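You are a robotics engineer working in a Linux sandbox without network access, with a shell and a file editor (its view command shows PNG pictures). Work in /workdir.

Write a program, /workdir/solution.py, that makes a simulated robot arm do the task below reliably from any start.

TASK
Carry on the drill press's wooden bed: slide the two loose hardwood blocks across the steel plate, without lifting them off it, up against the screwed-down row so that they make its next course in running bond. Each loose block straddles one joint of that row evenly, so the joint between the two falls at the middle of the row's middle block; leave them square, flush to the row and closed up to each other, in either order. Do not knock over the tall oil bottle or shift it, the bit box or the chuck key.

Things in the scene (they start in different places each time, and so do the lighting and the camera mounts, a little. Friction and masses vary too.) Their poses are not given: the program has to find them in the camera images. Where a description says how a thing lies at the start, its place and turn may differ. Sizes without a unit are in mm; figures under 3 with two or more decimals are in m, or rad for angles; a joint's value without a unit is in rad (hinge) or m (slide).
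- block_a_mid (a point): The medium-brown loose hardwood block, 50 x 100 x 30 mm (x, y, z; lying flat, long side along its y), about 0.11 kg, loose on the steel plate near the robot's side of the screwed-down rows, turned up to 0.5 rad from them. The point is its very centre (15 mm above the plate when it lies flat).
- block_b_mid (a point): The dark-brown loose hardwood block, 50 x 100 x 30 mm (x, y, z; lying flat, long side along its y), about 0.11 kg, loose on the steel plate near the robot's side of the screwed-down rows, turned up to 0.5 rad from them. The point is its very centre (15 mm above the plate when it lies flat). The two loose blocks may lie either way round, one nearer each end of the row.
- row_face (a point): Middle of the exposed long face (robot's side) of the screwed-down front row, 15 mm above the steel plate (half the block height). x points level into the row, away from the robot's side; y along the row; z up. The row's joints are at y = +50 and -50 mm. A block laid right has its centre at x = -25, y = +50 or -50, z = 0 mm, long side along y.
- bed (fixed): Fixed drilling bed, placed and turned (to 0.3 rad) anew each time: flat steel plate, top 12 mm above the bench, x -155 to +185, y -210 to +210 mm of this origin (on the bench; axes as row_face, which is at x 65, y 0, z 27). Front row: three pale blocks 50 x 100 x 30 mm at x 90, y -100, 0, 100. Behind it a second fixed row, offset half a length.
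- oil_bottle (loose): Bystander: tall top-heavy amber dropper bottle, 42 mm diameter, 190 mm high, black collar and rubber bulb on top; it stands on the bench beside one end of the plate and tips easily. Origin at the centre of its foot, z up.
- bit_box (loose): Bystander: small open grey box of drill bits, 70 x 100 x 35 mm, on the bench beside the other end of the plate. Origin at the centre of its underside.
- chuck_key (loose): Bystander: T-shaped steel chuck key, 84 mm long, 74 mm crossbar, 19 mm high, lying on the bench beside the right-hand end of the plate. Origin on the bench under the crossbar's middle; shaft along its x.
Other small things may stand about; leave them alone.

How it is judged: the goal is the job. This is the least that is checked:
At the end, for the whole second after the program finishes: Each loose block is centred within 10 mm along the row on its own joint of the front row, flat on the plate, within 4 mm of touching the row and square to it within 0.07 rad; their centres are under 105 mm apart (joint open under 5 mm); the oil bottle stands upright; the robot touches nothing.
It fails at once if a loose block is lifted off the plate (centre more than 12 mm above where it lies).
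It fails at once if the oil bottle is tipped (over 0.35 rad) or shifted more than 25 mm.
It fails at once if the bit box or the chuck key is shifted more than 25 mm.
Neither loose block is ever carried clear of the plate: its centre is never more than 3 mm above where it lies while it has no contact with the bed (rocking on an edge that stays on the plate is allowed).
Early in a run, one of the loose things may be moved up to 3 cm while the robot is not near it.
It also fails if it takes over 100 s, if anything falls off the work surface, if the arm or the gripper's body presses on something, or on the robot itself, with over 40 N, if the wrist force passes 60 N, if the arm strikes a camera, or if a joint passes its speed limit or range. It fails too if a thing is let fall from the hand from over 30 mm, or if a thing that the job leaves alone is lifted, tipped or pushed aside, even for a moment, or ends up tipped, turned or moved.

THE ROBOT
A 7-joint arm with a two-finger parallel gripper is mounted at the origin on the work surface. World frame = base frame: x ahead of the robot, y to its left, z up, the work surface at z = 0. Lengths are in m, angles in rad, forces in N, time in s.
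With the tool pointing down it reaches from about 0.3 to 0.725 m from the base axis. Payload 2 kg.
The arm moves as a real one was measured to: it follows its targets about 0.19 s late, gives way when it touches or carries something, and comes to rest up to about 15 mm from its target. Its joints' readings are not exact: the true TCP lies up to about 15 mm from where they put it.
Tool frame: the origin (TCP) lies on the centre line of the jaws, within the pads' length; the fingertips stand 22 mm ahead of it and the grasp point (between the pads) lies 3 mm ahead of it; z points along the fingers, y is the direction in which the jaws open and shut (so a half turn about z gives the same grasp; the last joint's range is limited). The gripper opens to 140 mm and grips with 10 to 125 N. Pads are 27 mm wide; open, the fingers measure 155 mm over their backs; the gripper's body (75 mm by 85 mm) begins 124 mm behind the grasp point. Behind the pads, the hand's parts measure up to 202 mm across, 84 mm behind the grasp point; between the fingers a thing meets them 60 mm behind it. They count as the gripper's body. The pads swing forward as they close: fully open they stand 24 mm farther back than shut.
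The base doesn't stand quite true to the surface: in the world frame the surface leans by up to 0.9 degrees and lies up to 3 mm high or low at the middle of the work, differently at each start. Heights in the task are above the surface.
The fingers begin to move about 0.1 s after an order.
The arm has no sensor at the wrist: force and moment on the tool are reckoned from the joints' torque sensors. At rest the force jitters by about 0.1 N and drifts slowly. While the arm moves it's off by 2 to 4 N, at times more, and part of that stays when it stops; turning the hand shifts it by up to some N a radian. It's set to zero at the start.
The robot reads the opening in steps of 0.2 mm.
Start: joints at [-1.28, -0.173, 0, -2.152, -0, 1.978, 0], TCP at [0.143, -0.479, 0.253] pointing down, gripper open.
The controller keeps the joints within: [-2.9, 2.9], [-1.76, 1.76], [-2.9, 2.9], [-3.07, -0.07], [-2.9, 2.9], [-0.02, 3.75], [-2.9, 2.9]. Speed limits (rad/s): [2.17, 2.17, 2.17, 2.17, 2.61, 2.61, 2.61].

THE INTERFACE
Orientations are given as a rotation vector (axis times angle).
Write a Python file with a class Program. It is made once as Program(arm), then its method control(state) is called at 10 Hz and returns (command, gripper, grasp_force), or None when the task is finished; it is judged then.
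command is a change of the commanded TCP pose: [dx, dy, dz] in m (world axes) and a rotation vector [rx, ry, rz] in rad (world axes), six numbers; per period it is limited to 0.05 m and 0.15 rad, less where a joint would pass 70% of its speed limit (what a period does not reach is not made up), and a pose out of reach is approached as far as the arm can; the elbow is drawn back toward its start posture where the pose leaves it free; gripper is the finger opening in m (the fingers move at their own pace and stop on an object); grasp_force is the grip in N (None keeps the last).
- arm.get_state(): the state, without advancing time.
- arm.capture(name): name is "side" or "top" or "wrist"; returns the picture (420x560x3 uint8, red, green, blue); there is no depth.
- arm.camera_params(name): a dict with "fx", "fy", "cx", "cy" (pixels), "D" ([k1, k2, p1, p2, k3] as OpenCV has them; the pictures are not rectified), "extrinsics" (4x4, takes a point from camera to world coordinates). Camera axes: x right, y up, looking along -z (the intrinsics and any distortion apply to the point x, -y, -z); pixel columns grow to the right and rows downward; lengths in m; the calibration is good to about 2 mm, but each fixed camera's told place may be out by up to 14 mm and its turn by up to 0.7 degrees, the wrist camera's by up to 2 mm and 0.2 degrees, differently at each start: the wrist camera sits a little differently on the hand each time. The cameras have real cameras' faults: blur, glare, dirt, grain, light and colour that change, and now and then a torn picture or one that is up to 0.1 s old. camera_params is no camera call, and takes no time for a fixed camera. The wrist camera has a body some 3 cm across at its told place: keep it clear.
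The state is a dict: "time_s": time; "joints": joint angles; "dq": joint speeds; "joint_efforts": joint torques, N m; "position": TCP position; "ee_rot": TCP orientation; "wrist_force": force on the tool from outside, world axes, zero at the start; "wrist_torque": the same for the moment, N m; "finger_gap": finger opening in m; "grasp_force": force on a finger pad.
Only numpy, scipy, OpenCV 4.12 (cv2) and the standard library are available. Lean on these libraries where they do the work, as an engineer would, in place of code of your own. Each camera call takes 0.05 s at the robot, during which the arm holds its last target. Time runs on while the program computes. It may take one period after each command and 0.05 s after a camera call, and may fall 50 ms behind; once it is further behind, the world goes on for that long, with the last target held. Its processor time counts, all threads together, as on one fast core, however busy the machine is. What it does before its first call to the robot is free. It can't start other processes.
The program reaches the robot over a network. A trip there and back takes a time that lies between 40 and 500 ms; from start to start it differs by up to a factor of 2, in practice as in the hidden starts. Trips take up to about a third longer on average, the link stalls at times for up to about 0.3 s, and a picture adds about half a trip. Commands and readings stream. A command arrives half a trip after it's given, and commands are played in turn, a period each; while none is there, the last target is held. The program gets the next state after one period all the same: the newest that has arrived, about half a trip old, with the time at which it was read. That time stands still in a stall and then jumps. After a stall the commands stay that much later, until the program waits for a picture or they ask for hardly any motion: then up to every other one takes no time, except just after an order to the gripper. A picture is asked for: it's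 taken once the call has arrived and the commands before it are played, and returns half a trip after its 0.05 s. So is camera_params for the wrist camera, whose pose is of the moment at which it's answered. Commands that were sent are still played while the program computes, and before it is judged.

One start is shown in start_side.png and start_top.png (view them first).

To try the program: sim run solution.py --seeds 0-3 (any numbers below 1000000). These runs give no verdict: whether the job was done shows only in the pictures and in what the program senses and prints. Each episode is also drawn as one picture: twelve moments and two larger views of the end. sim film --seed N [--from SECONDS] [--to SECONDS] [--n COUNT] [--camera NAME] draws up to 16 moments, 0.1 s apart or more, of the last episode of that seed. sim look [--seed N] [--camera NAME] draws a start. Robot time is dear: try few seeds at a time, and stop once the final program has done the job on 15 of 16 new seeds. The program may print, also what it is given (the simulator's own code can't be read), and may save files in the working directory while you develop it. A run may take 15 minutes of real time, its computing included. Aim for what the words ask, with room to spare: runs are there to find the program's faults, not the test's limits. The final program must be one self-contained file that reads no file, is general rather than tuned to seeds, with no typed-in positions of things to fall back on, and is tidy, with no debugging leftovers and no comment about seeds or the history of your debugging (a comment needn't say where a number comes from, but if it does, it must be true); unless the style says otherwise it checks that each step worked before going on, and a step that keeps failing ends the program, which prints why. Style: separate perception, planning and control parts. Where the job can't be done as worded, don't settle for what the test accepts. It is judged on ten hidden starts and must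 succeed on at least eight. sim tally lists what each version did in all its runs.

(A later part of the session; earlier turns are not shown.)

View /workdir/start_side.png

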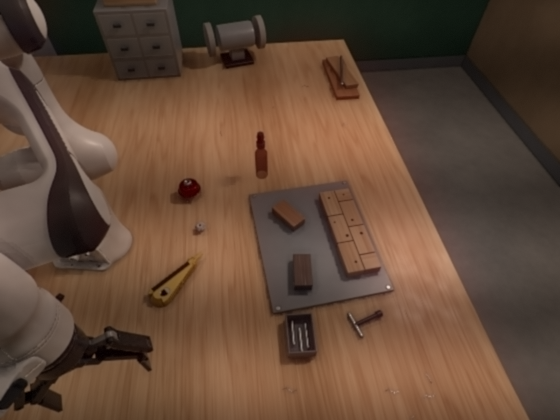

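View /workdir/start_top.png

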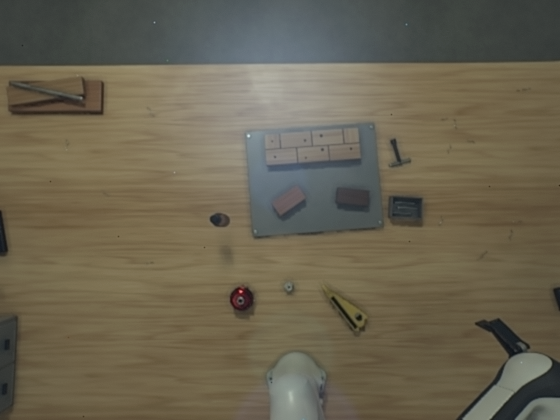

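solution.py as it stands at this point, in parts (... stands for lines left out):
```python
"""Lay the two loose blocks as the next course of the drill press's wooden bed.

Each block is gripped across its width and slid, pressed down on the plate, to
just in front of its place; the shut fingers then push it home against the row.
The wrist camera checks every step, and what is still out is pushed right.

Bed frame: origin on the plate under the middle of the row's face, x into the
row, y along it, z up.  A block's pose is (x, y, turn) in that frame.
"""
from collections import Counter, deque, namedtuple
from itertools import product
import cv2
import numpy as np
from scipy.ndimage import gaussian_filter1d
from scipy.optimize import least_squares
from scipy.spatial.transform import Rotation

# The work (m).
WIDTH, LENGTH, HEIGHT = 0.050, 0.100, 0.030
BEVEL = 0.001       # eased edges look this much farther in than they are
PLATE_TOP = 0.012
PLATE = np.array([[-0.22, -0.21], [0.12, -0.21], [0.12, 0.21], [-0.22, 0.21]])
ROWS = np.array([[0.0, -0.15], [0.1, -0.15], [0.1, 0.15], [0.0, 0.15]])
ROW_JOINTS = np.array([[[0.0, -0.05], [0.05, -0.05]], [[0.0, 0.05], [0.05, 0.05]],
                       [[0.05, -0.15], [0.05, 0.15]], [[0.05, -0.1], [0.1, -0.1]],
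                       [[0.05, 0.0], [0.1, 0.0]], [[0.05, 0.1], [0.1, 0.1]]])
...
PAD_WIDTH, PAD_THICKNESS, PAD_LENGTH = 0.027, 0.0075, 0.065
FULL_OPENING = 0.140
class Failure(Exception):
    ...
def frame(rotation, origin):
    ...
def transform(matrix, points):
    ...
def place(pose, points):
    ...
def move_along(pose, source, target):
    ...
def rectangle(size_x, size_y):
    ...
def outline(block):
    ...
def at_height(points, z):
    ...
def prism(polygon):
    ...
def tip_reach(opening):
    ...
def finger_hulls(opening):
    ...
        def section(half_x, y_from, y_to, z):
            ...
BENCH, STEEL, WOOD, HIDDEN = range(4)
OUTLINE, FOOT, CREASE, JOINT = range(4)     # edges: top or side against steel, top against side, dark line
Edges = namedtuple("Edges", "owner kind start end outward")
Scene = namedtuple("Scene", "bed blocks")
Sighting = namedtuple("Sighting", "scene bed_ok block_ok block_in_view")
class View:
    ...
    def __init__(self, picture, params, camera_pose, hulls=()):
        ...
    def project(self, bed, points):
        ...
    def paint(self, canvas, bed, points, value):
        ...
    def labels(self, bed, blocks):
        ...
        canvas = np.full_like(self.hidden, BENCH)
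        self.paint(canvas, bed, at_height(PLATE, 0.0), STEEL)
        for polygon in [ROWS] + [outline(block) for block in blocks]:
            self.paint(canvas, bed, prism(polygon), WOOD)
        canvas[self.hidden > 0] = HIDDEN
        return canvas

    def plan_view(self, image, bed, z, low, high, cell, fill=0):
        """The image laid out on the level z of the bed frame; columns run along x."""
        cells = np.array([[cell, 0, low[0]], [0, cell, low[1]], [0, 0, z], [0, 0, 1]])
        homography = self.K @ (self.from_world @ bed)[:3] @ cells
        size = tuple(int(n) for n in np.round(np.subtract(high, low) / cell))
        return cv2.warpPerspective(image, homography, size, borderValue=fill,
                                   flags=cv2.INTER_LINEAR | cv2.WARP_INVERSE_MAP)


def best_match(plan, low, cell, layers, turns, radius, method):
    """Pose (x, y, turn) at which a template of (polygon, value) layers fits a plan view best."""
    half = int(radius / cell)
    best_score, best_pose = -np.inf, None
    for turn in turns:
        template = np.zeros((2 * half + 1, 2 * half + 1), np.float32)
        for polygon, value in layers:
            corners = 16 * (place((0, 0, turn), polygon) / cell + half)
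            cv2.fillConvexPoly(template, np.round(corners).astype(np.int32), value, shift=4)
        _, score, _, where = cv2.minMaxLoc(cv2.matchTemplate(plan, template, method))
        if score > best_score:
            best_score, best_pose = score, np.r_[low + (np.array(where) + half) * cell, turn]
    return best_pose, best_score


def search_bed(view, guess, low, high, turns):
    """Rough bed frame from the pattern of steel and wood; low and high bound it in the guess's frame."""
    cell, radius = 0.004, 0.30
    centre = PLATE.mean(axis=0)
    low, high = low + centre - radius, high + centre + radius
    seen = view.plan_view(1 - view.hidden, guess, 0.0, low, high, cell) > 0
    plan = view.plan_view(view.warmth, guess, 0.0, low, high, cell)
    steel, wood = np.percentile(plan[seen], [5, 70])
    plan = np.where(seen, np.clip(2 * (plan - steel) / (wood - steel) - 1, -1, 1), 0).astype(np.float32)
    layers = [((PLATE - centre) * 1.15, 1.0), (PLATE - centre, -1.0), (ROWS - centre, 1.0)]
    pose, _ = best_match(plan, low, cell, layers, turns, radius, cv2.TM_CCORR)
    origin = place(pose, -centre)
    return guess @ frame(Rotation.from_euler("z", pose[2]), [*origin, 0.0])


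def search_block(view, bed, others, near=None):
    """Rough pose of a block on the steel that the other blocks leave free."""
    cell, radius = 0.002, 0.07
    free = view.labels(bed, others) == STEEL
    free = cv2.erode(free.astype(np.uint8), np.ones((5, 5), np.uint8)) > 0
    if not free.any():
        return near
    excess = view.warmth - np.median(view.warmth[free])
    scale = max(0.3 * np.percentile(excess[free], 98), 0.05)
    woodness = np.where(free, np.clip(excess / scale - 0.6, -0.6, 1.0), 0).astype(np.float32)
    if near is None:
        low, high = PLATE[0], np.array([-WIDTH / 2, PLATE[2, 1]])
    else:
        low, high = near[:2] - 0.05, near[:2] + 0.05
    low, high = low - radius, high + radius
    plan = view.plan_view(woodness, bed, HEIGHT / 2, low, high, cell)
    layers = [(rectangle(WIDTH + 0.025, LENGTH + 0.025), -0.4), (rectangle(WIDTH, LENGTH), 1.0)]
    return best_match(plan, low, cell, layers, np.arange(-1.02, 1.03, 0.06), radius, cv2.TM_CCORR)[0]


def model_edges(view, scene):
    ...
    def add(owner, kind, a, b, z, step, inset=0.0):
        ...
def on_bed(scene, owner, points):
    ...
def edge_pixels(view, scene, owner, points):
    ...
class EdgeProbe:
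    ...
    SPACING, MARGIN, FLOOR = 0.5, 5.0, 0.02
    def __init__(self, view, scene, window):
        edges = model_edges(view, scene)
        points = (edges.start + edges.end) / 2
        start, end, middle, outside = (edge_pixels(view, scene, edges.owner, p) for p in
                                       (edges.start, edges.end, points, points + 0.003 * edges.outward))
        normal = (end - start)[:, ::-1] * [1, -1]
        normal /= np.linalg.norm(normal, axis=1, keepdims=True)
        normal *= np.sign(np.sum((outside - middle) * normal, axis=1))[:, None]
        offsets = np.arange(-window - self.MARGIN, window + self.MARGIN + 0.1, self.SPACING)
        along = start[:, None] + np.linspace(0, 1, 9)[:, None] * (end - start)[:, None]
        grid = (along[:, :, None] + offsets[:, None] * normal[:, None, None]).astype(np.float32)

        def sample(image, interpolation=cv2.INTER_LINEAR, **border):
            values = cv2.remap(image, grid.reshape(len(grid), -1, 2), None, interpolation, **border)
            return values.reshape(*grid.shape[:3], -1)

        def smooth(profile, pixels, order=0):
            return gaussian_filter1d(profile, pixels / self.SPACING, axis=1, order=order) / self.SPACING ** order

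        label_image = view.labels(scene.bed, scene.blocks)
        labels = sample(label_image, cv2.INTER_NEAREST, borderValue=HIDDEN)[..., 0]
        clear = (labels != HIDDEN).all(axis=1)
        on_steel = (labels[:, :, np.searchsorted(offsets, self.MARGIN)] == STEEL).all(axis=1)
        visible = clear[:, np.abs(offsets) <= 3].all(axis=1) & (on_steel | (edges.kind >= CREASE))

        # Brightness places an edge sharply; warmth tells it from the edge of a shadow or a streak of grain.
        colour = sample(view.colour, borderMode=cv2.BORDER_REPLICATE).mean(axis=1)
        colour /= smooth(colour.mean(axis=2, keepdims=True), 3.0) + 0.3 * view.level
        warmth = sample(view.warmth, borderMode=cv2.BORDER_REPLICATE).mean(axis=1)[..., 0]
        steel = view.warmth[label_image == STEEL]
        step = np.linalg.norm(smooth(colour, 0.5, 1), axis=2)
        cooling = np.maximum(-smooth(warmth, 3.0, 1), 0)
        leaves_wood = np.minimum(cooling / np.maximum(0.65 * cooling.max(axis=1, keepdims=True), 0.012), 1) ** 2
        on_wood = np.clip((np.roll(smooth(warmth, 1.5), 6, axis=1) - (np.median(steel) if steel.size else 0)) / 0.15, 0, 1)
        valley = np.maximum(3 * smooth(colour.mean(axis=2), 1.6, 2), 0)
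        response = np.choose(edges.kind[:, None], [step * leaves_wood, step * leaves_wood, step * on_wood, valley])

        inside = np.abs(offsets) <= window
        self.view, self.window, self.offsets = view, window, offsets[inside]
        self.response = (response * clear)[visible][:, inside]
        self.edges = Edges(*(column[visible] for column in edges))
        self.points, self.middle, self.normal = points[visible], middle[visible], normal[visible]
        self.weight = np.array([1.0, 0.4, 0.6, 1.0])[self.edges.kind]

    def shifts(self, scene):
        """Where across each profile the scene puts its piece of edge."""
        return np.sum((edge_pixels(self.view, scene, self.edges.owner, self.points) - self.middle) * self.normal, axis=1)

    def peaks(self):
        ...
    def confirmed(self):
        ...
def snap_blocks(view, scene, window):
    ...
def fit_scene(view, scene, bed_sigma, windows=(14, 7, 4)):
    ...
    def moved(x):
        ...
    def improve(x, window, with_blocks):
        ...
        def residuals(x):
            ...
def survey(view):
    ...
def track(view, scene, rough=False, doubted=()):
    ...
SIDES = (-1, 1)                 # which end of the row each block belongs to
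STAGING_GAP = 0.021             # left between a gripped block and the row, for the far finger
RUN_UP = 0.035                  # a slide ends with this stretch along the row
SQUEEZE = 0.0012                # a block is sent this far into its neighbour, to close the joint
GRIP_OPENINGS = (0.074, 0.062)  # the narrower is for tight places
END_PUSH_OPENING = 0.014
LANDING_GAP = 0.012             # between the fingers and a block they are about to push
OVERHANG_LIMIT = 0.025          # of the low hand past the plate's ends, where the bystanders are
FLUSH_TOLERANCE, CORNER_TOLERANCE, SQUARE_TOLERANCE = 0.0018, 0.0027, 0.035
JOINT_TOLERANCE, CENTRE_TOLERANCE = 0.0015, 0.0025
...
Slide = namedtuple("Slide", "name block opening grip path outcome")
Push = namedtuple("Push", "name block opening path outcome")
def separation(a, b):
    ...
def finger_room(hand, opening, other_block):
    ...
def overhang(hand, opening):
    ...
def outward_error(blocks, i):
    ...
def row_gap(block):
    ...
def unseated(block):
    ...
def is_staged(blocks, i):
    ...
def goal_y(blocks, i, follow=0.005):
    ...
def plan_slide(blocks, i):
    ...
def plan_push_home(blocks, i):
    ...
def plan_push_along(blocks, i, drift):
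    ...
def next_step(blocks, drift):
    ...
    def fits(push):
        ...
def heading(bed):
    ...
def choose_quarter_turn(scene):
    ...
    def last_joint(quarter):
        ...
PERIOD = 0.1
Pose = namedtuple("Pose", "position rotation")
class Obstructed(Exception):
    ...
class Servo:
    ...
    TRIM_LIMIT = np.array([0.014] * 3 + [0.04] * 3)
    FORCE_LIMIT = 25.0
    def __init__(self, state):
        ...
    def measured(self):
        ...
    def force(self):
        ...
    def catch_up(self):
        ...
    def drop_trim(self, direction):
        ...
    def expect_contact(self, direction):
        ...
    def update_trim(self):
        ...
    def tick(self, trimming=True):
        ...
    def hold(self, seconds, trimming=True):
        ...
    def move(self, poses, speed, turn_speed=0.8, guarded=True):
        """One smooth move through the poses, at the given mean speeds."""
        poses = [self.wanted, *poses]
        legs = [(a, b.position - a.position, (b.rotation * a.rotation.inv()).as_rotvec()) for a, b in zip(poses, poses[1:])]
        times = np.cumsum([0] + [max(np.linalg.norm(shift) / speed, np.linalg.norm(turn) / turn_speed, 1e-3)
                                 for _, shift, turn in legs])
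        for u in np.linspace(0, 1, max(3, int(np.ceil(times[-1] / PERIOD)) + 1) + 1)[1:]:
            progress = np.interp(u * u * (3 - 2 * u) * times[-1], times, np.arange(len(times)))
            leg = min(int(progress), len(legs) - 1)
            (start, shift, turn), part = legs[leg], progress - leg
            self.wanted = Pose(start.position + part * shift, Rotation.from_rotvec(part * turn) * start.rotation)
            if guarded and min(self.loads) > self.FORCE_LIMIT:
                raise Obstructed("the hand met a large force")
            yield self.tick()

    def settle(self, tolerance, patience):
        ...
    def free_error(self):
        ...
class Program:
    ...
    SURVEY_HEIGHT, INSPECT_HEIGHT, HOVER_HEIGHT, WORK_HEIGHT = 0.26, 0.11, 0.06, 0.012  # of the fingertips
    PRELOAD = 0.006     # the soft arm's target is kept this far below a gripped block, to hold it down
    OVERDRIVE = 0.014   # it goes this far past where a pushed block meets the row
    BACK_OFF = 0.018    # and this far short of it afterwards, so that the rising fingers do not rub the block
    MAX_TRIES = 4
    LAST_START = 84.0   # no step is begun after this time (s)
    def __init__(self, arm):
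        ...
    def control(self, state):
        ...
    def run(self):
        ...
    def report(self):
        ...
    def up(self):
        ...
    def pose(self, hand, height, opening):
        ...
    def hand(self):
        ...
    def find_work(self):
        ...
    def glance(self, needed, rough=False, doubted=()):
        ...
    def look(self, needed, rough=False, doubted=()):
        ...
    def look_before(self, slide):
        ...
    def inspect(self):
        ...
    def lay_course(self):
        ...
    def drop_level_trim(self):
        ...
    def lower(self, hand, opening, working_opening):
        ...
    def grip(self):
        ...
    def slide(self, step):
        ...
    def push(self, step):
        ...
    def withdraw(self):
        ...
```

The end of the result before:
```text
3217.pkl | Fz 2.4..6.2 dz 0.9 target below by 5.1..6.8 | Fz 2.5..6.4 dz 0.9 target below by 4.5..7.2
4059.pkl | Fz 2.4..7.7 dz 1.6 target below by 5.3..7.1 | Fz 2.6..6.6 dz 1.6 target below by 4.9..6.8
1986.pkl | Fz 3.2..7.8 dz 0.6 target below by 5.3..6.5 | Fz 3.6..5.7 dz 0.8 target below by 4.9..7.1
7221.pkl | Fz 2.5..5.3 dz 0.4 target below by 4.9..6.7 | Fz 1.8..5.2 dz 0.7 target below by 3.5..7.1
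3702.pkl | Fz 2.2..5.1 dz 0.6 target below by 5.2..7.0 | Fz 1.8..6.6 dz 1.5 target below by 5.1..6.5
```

```bash
cd /workdir; python3 - <<'E'
s=open('solution.py').read()
def rep(a,b):
    global s
    assert s.count(a)==1,(s.count(a),a)
    s=s.replace(a,b)
rep("and what is still out is pushed right.","and further pushes mend what is still out.")
rep("cell, fill=0):","cell):")
rep("""size, borderValue=fill,
                                   flags=""","size, flags=")
rep("turns, radius, method):","turns, radius):");rep("template, method))","template, cv2.TM_CCORR))");rep("return best_pose, best_score","return best_pose")
rep("pose, _ = best_match(plan, low, cell, layers, turns, radius, cv2.TM_CCORR)","pose = best_match(plan, low, cell, layers, turns, radius)")
rep(", radius, cv2.TM_CCORR)[0]",", radius)")
rep("        on_wood = np.clip((np.roll(smooth(warmth, 1.5), 6, axis=1) - (np.median(steel) if steel.size else 0)) / 0.15, 0, 1)\n","""        just_inside = np.roll(smooth(warmth, 1.5), 6, axis=1)
        on_wood = np.clip((just_inside - (np.median(steel) if steel.size else 0.0)) / 0.15, 0, 1)
""")
rep("        return np.sum((edge_pixels(self.view, scene, self.edges.owner, self.points) - self.middle) * self.normal, axis=1)\n","""        pixels = edge_pixels(self.view, scene, self.edges.owner, self.points)
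        return np.sum((pixels - self.middle) * self.normal, axis=1)
""")
rep("""        legs = [(a, b.position - a.position, (b.rotation * a.rotation.inv()).as_rotvec()) for a, b in zip(poses, poses[1:])]""","""        legs = [(a, b.position - a.position, (b.rotation * a.rotation.inv()).as_rotvec())
                for a, b in zip(poses, poses[1:])]""")
rep("# eased edges look this much farther in than they are","# allowance for eased edges, which look farther in than they are")
open('solution.py','w').write(s)
E
awk 'length>120{print FILENAME": "FNR}' solution.py; sed -n 305,645p solution.py; sim run solution.py --seeds 200-203
```

```text
        response = self.response
        crest = (response[:, 1:-1] >= response[:, :-2]) & (response[:, 1:-1] > response[:, 2:])
        merit = crest * response[:, 1:-1] * np.exp(-0.5 * (self.offsets[1:-1] / self.window) ** 2)
        rows, best = np.arange(len(response)), merit.argmax(axis=1) + 1
        before, top, after = (response[rows, best + k] for k in (-1, 0, 1))
        found = crest[rows, best - 1] & (top > self.FLOOR)
        fraction = found * 0.5 * (after - before) / np.maximum(2 * top - before - after, 1e-6)
        return self.offsets[best] + fraction * self.SPACING, found

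    def confirmed(self):
        """Which pieces show clearly where the scene puts them."""
        here = self.response[:, np.abs(self.offsets) <= 1.5].max(axis=1)
        return here > np.maximum(self.FLOOR, 0.4 * self.response.max(axis=1))


def snap_blocks(view, scene, window):
    """Move each block to the nearby pose that all its edges together like best."""
    probe = EdgeProbe(view, scene, window)
    steps = np.array([0.0007, 0.0007, 0.012])
    trials = np.array(list(product(range(-12, 13), range(-12, 13), range(-8, 9))), np.float32)
    slopes = np.array([probe.shifts(Scene(scene.bed, [block + step for block in scene.blocks]))
                       for step in np.diag(steps)], np.float32)
    strength = gaussian_filter1d(probe.response, 1.0, axis=1)
    strength *= probe.weight[:, None] / (strength + 0.08)
    strength[:, [0, -1]] = 0.0
    blocks = []
    for i, block in enumerate(scene.blocks):
        own = np.flatnonzero(probe.edges.owner == i + 1)
        columns = np.rint((trials @ slopes[:, own] + window) / probe.SPACING).astype(int)
        score = strength[own, np.clip(columns, 0, strength.shape[1] - 1)].sum(axis=1)
        poses = block + steps * trials
        into_row = poses[:, 0] + (WIDTH * np.cos(poses[:, 2]) + LENGTH * np.abs(np.sin(poses[:, 2]))) / 2
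        score -= 0.001 * np.sum(trials ** 2, axis=1) + 3e3 * np.maximum(into_row - 0.0015, 0)
        blocks.append(poses[score.argmax()])
    return Scene(scene.bed, blocks)


def fit_scene(view, scene, bed_sigma, windows=(14, 7, 4)):
    """Fit the bed (six freedoms) and the blocks (three each) to the picture's edges."""
    pivot = transform(np.linalg.inv(scene.bed), view.position) * [1, 1, 0]
    sigma = np.r_[bed_sigma, np.tile([0.01, 0.01, 0.2], len(scene.blocks))]

    def moved(x):
        change = x * sigma
        turn = Rotation.from_rotvec(change[3:6])
        bed = scene.bed @ frame(turn, change[:3] + pivot - turn.apply(pivot))
        return Scene(bed, [block + d for block, d in zip(scene.blocks, change[6:].reshape(-1, 3))])

    def improve(x, window, with_blocks):
        probe = EdgeProbe(view, moved(x), window)
        peaks, found = probe.peaks()
        weight, scale = probe.weight * found * (with_blocks | (probe.edges.owner == 0)), window / 3

        def residuals(x):
            miss = probe.shifts(moved(x)) - peaks
            return np.r_[weight * np.sign(miss) * scale * np.sqrt(np.log1p((miss / scale) ** 2)), x]

        return x + least_squares(lambda change: residuals(x + change), 0 * x, method="lm", ftol=1e-4).x

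    x = np.zeros(len(sigma))
    for window in windows:
        x = improve(x, window, False)
    if scene.blocks:
        scene = Scene(scene.bed, snap_blocks(view, moved(x), windows[0]).blocks)
    for window in (3, 2.5):
        x = improve(x, window, True)

    probe = EdgeProbe(view, moved(x), 6)
    agrees, edges = probe.confirmed(), probe.edges
    lengthwise = np.abs(edges.outward[:, 0]) > 0.5
    in_view, ok = [], []
    for owner in range(len(scene.blocks) + 1):
        counted = (edges.owner == owner) & (edges.kind != FOOT)
        long, short = agrees[counted & lengthwise], agrees[counted & ~lengthwise]
        in_view.append(len(long) >= 4 and (len(short) >= 2 or owner == 0))
        ok.append(in_view[-1] and all(group.mean() >= 0.45 for group in (long, short) if len(group) >= 2))
    return Sighting(moved(x), ok[0], ok[1:], in_view[1:])


def survey(view):
    """First, rough scene from the overhead picture, or None if it is not recognised."""
    level = frame(Rotation.identity(), [0.0, 0.0, PLATE_TOP])
    bed = search_bed(view, level, np.array([0.40, -0.35]), np.array([0.80, 0.35]), np.arange(-0.4, 0.41, 0.04))
    sigma = [0.02, 0.02, 0.01, 0.005, 0.005, 0.05]
    bed = fit_scene(view, Scene(bed, []), sigma, (6, 4)).scene.bed
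    blocks = []
    for _ in range(2):
        blocks.append(search_block(view, bed, blocks))
    if any(block is None for block in blocks):
        return None
    sighting = fit_scene(view, Scene(bed, sorted(blocks, key=lambda block: block[1])), sigma, (3,))
    return sighting.scene if sighting.bed_ok else None


def track(view, scene, rough=False, doubted=()):
    """Update the scene from a wrist picture.

    With `rough` the bed may be some centimetres out.  The `doubted` blocks, and any that
    is not seen where it should be, are searched for around their last known place.
    """
    sigma = [0.004, 0.004, 0.002, 0.005, 0.005, 0.01]
    if rough:
        span = np.full(2, 0.06)
        bed = search_bed(view, scene.bed, -span, span, np.arange(-0.06, 0.061, 0.02))
        scene, sigma = Scene(bed, scene.blocks), [0.02, 0.02, 0.02, 0.015, 0.015, 0.03]
    sighting = fit_scene(view, scene, sigma)
    lost = [i for i in range(2) if i in doubted or (sighting.block_in_view[i] and not sighting.block_ok[i])]
    if sighting.bed_ok and lost:
        bed, blocks = sighting.scene.bed, list(sighting.scene.blocks)
        for i in lost:
            blocks[i] = search_block(view, bed, [blocks[1 - i]], scene.blocks[i])
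        second = fit_scene(view, Scene(bed, blocks), sigma)
        if second.bed_ok and sum(second.block_ok) >= sum(sighting.block_ok):
            sighting = second
    blocks = [new if ok else old for new, old, ok in zip(sighting.scene.blocks, scene.blocks, sighting.block_ok)]
    return sighting._replace(scene=Scene(sighting.scene.bed, blocks))


# ------------------------------------------------------------------ planning

SIDES = (-1, 1)                 # which end of the row each block belongs to
STAGING_GAP = 0.021             # left between a gripped block and the row, for the far finger
RUN_UP = 0.035                  # a slide ends with this stretch along the row
SQUEEZE = 0.0012                # a block is sent this far into its neighbour, to close the joint
GRIP_OPENINGS = (0.074, 0.062)  # the narrower is for tight places
END_PUSH_OPENING = 0.014
LANDING_GAP = 0.012             # between the fingers and a block they are about to push
OVERHANG_LIMIT = 0.025          # of the low hand past the plate's ends, where the bystanders are
FLUSH_TOLERANCE, CORNER_TOLERANCE, SQUARE_TOLERANCE = 0.0018, 0.0027, 0.035
JOINT_TOLERANCE, CENTRE_TOLERANCE = 0.0015, 0.0025

# A Slide has the hand's pose at the grip and the block's path; a Push has the hand's path.
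# `outcome` is the pose in which the step should leave the block.
Slide = namedtuple("Slide", "name block opening grip path outcome")
Push = namedtuple("Push", "name block opening path outcome")


def separation(a, b):
    """Gap between two convex polygons along their best separating edge; negative if they overlap."""
    sides = np.vstack([np.roll(p, -1, axis=0) - p for p in (a, b)])
    normals = sides[:, ::-1] * [1, -1] / np.linalg.norm(sides, axis=1, keepdims=True)
    pa, pb = a @ normals.T, b @ normals.T
    return np.maximum(pa.min(axis=0) - pb.max(axis=0), pb.min(axis=0) - pa.max(axis=0)).max()


def finger_room(hand, opening, other_block):
    """Least room between the lowered fingers and the row or the other block."""
    fingers = place(hand, rectangle(opening + 2 * PAD_THICKNESS, PAD_WIDTH))
    return min(separation(fingers, ROWS), separation(fingers, outline(other_block)))


def overhang(hand, opening):
    """How far the hand's links and body reach past the nearer end of the plate."""
    parts = np.vstack([rectangle(0.125 + 0.55 * opening, 0.040), rectangle(0.085, 0.075)])
    return np.abs(place(hand, parts)[:, 1]).max() - PLATE[2, 1]


def outward_error(blocks, i):
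    return SIDES[i] * blocks[i][1] - LENGTH / 2


def row_gap(block):
    return -block[0] - WIDTH / 2


def unseated(block):
    """How far the block is from lying flush and square against the row, in tolerances."""
    worst_corner = row_gap(block) + abs(block[2]) * LENGTH / 2
    return max(row_gap(block) / FLUSH_TOLERANCE, worst_corner / CORNER_TOLERANCE, abs(block[2]) / SQUARE_TOLERANCE)


def is_staged(blocks, i):
    """Whether a push straight at the row brings the block near enough to its place."""
    block = blocks[i]
    return row_gap(block) < STAGING_GAP + 0.015 and abs(block[2]) < 0.15 and abs(outward_error(blocks, i)) < 0.012


def goal_y(blocks, i, follow=0.005):
    """Where along the row block i should go: onto its joint, and up to a neighbour less than `follow` too far out."""
    other = outward_error(blocks, 1 - i)
    closes_joint = is_staged(blocks, 1 - i) and other < follow
    return SIDES[i] * (LENGTH / 2 + (min(0.0, -other - SQUEEZE) if closes_joint else -SQUEEZE / 2))


def plan_slide(blocks, i):
    """The best grip and path that stage block i, with a merit to compare plans by; None if no grip fits."""
    start, other = blocks[i], blocks[1 - i]
    grips = []
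    for opening, shift in product(GRIP_OPENINGS, (0.0, -0.012, 0.012, -0.024, 0.024)):
        hand = np.r_[place(start, [0.0, shift]), start[2]]
        room, reach = finger_room(hand, opening, other), overhang(hand, opening)
        if room > 0.002 and reach < OVERHANG_LIMIT:
            merit = min(room, 0.007) + 0.2 * opening - 0.08 * abs(shift) - 0.3 * max(reach + 0.008, 0.0)
            grips.append((merit, opening, hand))
    if not grips:
        return None
    grip_merit, opening, hand = max(grips, key=lambda entry: entry[0])

    goal = np.array([-WIDTH / 2 - STAGING_GAP, goal_y(blocks, i), 0.0])
    beside = goal + [0.0, SIDES[i] * RUN_UP, 0.0]
    detours = [[]] + [[np.array(pose)] for pose in product(
        (start[0], start[0] - 0.025, goal[0] - 0.03), (start[1], beside[1]), (start[2], 0.0))]
    paths = []
    for detour in detours:
        path = np.array([start, *detour, beside])
        sweep = np.vstack([np.linspace(a, b, 6)[1:] for a, b in zip(path, path[1:])])
        shapes = np.array([outline(pose) for pose in sweep])
        if detour and shapes[..., 0].min() < PLATE[0, 0]:
            continue
        room = min(-shapes[..., 0].max(), min(separation(shape, outline(other)) for shape in shapes))
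        length = np.linalg.norm(np.diff(path, axis=0) * [1, 1, 0.1], axis=1).sum()
        paths.append((min(room, 0.008) - 0.02 * length - 0.0005 * len(detour), path[1:]))
    path_merit, path = max(paths, key=lambda entry: entry[0])
    in_the_way = 0.0 if is_staged(blocks, 1 - i) else min(separation(outline(goal), outline(other)) - 0.005, 0.0)
    return grip_merit + path_merit + in_the_way, Slide("slide", i, opening, hand, path, goal)


def plan_push_home(blocks, i):
    """Push the middle of the block's long side with the back of the shut fingers."""
    block, reach = blocks[i], WIDTH / 2 + PAD_THICKNESS
    steerable = 0.2 * max(row_gap(block), 0.0)
    outcome = np.array([-WIDTH / 2, block[1] + np.clip(goal_y(blocks, i) - block[1], -steerable, steerable), 0.0])
    touch = np.array([block[0] - reach, block[1], 0.0])
    return Push("push home", i, 0.0, [touch - [LANDING_GAP, 0, 0], touch, outcome - [reach, 0, 0]], outcome)


def plan_push_along(blocks, i, drift):
    """Push the block's outer end with the edges of both fingers; `drift` is how far in y such pushes have erred."""
    outcome = np.array([min(blocks[i][0], -WIDTH / 2), goal_y(blocks, i, CENTRE_TOLERANCE), 0.0])
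    end = outcome + [-0.001, SIDES[i] * (LENGTH + PAD_WIDTH) / 2 - drift, 0.0]
    landing = end + [0.0, blocks[i][1] - outcome[1] + SIDES[i] * LANDING_GAP, 0.0]
    return Push("push along", i, END_PUSH_OPENING, [landing, end], outcome)


def next_step(blocks, drift):
    """The Slide or Push to do next; None when the course is laid."""
    def fits(push):
        return (finger_room(push.path[0], push.opening, blocks[1 - push.block]) > 0.003
                and overhang(push.path[0], push.opening) < OVERHANG_LIMIT)

    unlaid = [i for i in range(2) if unseated(blocks[i]) > 2.5]
    pushes = [push for push in (plan_push_home(blocks, i) for i in unlaid) if fits(push)]
    for push in pushes:
        if is_staged(blocks, push.block):
            return push
    slides = [plan for plan in (plan_slide(blocks, i) for i in unlaid if not is_staged(blocks, i)) if plan]
    if slides:
        return max(slides, key=lambda plan: plan[0])[1]
    if pushes:
        return pushes[0]
    if unlaid:
        raise Failure("there is no room for the fingers beside a loose block")

    # Both blocks are at the row: mend the worst of what is left.
    errors = [outward_error(blocks, i) for i in range(2)]
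    out_of_bond = max(sum(errors) / JOINT_TOLERANCE, abs(errors[1] - errors[0]) / 2 / CENTRE_TOLERANCE)
    faults = [(unseated(blocks[i]), plan_push_home(blocks, i)) for i in range(2)]
    faults.append((out_of_bond, plan_push_along(blocks, int(np.argmax(errors)), drift)))
    size, push = max(faults, key=lambda fault: fault[0])
    if size < 1.0:
        return None
    if not fits(push):
        raise Failure("a block cannot be pushed into place without coming near the bystanders")
    return push


def heading(bed):
    return np.arctan2(bed[1, 0], bed[0, 0])


def choose_quarter_turn(scene):
    """Of the two hand turns that put the jaws across the blocks, one that keeps the last joint in range."""
    def last_joint(quarter):
        spots = transform(scene.bed, at_height(np.array(scene.blocks)[:, :2], 0.0))
        yaws = heading(scene.bed) + np.array(scene.blocks)[:, 2] + quarter
        return np.abs(np.arctan2(spots[:, 1], spots[:, 0]) - yaws).max()
    return min((-np.pi / 2, np.pi / 2), key=lambda quarter: max(last_joint(quarter), 2.5))


# ------------------------------------------------------------------- control

PERIOD = 0.1
Pose = namedtuple("Pose", "position rotation")


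class Obstructed(Exception):
    """A step went wrong in a way that a new look and a new try may mend."""


class Servo:
    """Streams smooth moves and trims out the soft arm's lasting error.

    Its moves are generators that yield one command per period.
    """

    TRIM_LIMIT = np.array([0.014] * 3 + [0.04] * 3)
    FORCE_LIMIT = 25.0

    def __init__(self, state):
        self.state = state
        self.wanted = self.sent = self.measured()
        self.opening, self.grip = FULL_OPENING, 40.0
        self.trim = np.zeros(6)
        self.lag = 6.0              # periods from a command to its showing in the state
        self.contact = None         # direction in which the hand is meant to be held up
        self.preload = None         # if set, the target is kept this far into that contact
        self.loads = deque([0.0], maxlen=2)
        self.last_read = -1.0
        self.history = deque(maxlen=20)
        self.catch_up()

    def measured(self):
        return Pose(np.array(self.state["position"]), Rotation.from_rotvec(self.state["ee_rot"]))

    def force(self):
        return np.array(self.state["wrist_force"])

    def catch_up(self):
        """Note that every command so far has been played."""
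        self.history.extend([(self.wanted, self.trim)] * self.history.maxlen)

    def drop_trim(self, direction):
        self.trim = self.trim - (self.trim[:3] @ direction) * np.r_[direction, 0, 0, 0]

    def expect_contact(self, direction):
        """Stop trimming in the direction in which the hand is meant to be held up."""
        self.contact = direction
        self.drop_trim(direction)

    def update_trim(self):
        """Disturbance observer: compare the state with what was wanted one lag ago."""
        now = self.measured()
        path = np.array([pose.position for pose, _ in self.history])
        if np.linalg.norm(path[1:12] - path[:11], axis=1)[2:].min() > 0.004:
            self.lag += 0.3 * (np.linalg.norm(path[:13] - now.position, axis=1).argmin() + 1 - self.lag)
        back = max(round(self.lag) - 1, 2)
        ages = np.linspace(back - 2, back + 2, 21)
        near = np.column_stack([np.interp(ages, np.arange(len(path)), column) for column in path.T])
        offset = near[np.linalg.norm(near - now.position, axis=1).argmin()] - now.position
        turns = [(self.history[age][0].rotation * now.rotation.inv()).as_rotvec() for age in range(back - 2, back + 3)]
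        error = np.r_[offset, min(turns, key=np.linalg.norm)]
seed 200: ran (56.02 s, 1.27 s of it while the program computed)
  peaks (forces smoothed over 0.04 s; joint_speed as a share of its limit): {'wrist_N': 6.5, 'joint_speed': 0.34}
  printed:
    Course laid: centres at y = -49.2 and 51.3 mm, -0.2 and 0.9 mm from the row, turned -0.016 and 0.001 rad.
seed 201: ran (54.58 s, 1.56 s of it while the program computed)
  peaks (forces smoothed over 0.04 s; joint_speed as a share of its limit): {'wrist_N': 6.76, 'joint_speed': 0.3}
  printed:
    Course laid: centres at y = -51.2 and 49.3 mm, 0.1 and 0.1 mm from the row, turned -0.001 and -0.003 rad.
seed 202: ran (53.17 s, 1.27 s of it while the program computed)
  peaks (forces smoothed over 0.04 s; joint_speed as a share of its limit): {'wrist_N': 7.73, 'joint_speed': 0.28}
  printed:
    Course laid: centres at y = -51.0 and 49.4 mm, 0.2 and 0.4 mm from the row, turned 0.001 and -0.002 rad.
seed 203: ran (53.3 s, 1.36 s of it while the program computed)
  peaks (forces smoothed over 0.04 s; joint_speed as a share of its limit): {'wrist_N': 7.86, 'joint_speed': 0.32}
  printed:
    Course laid: centres at y = -49.4 and 51.2 mm, -0.8 and 0.9 mm from the row, turned -0.025 and -0.008 rad.
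seed 200 drawn, picture: /workdir/pics/film_20_200.png
seed 201 drawn, picture: /workdir/pics/film_20_201.png
seed 202 drawn, picture: /workdir/pics/film_20_202.png
seed 203 drawn, picture: /workdir/pics/film_20_203.png
4 run
```

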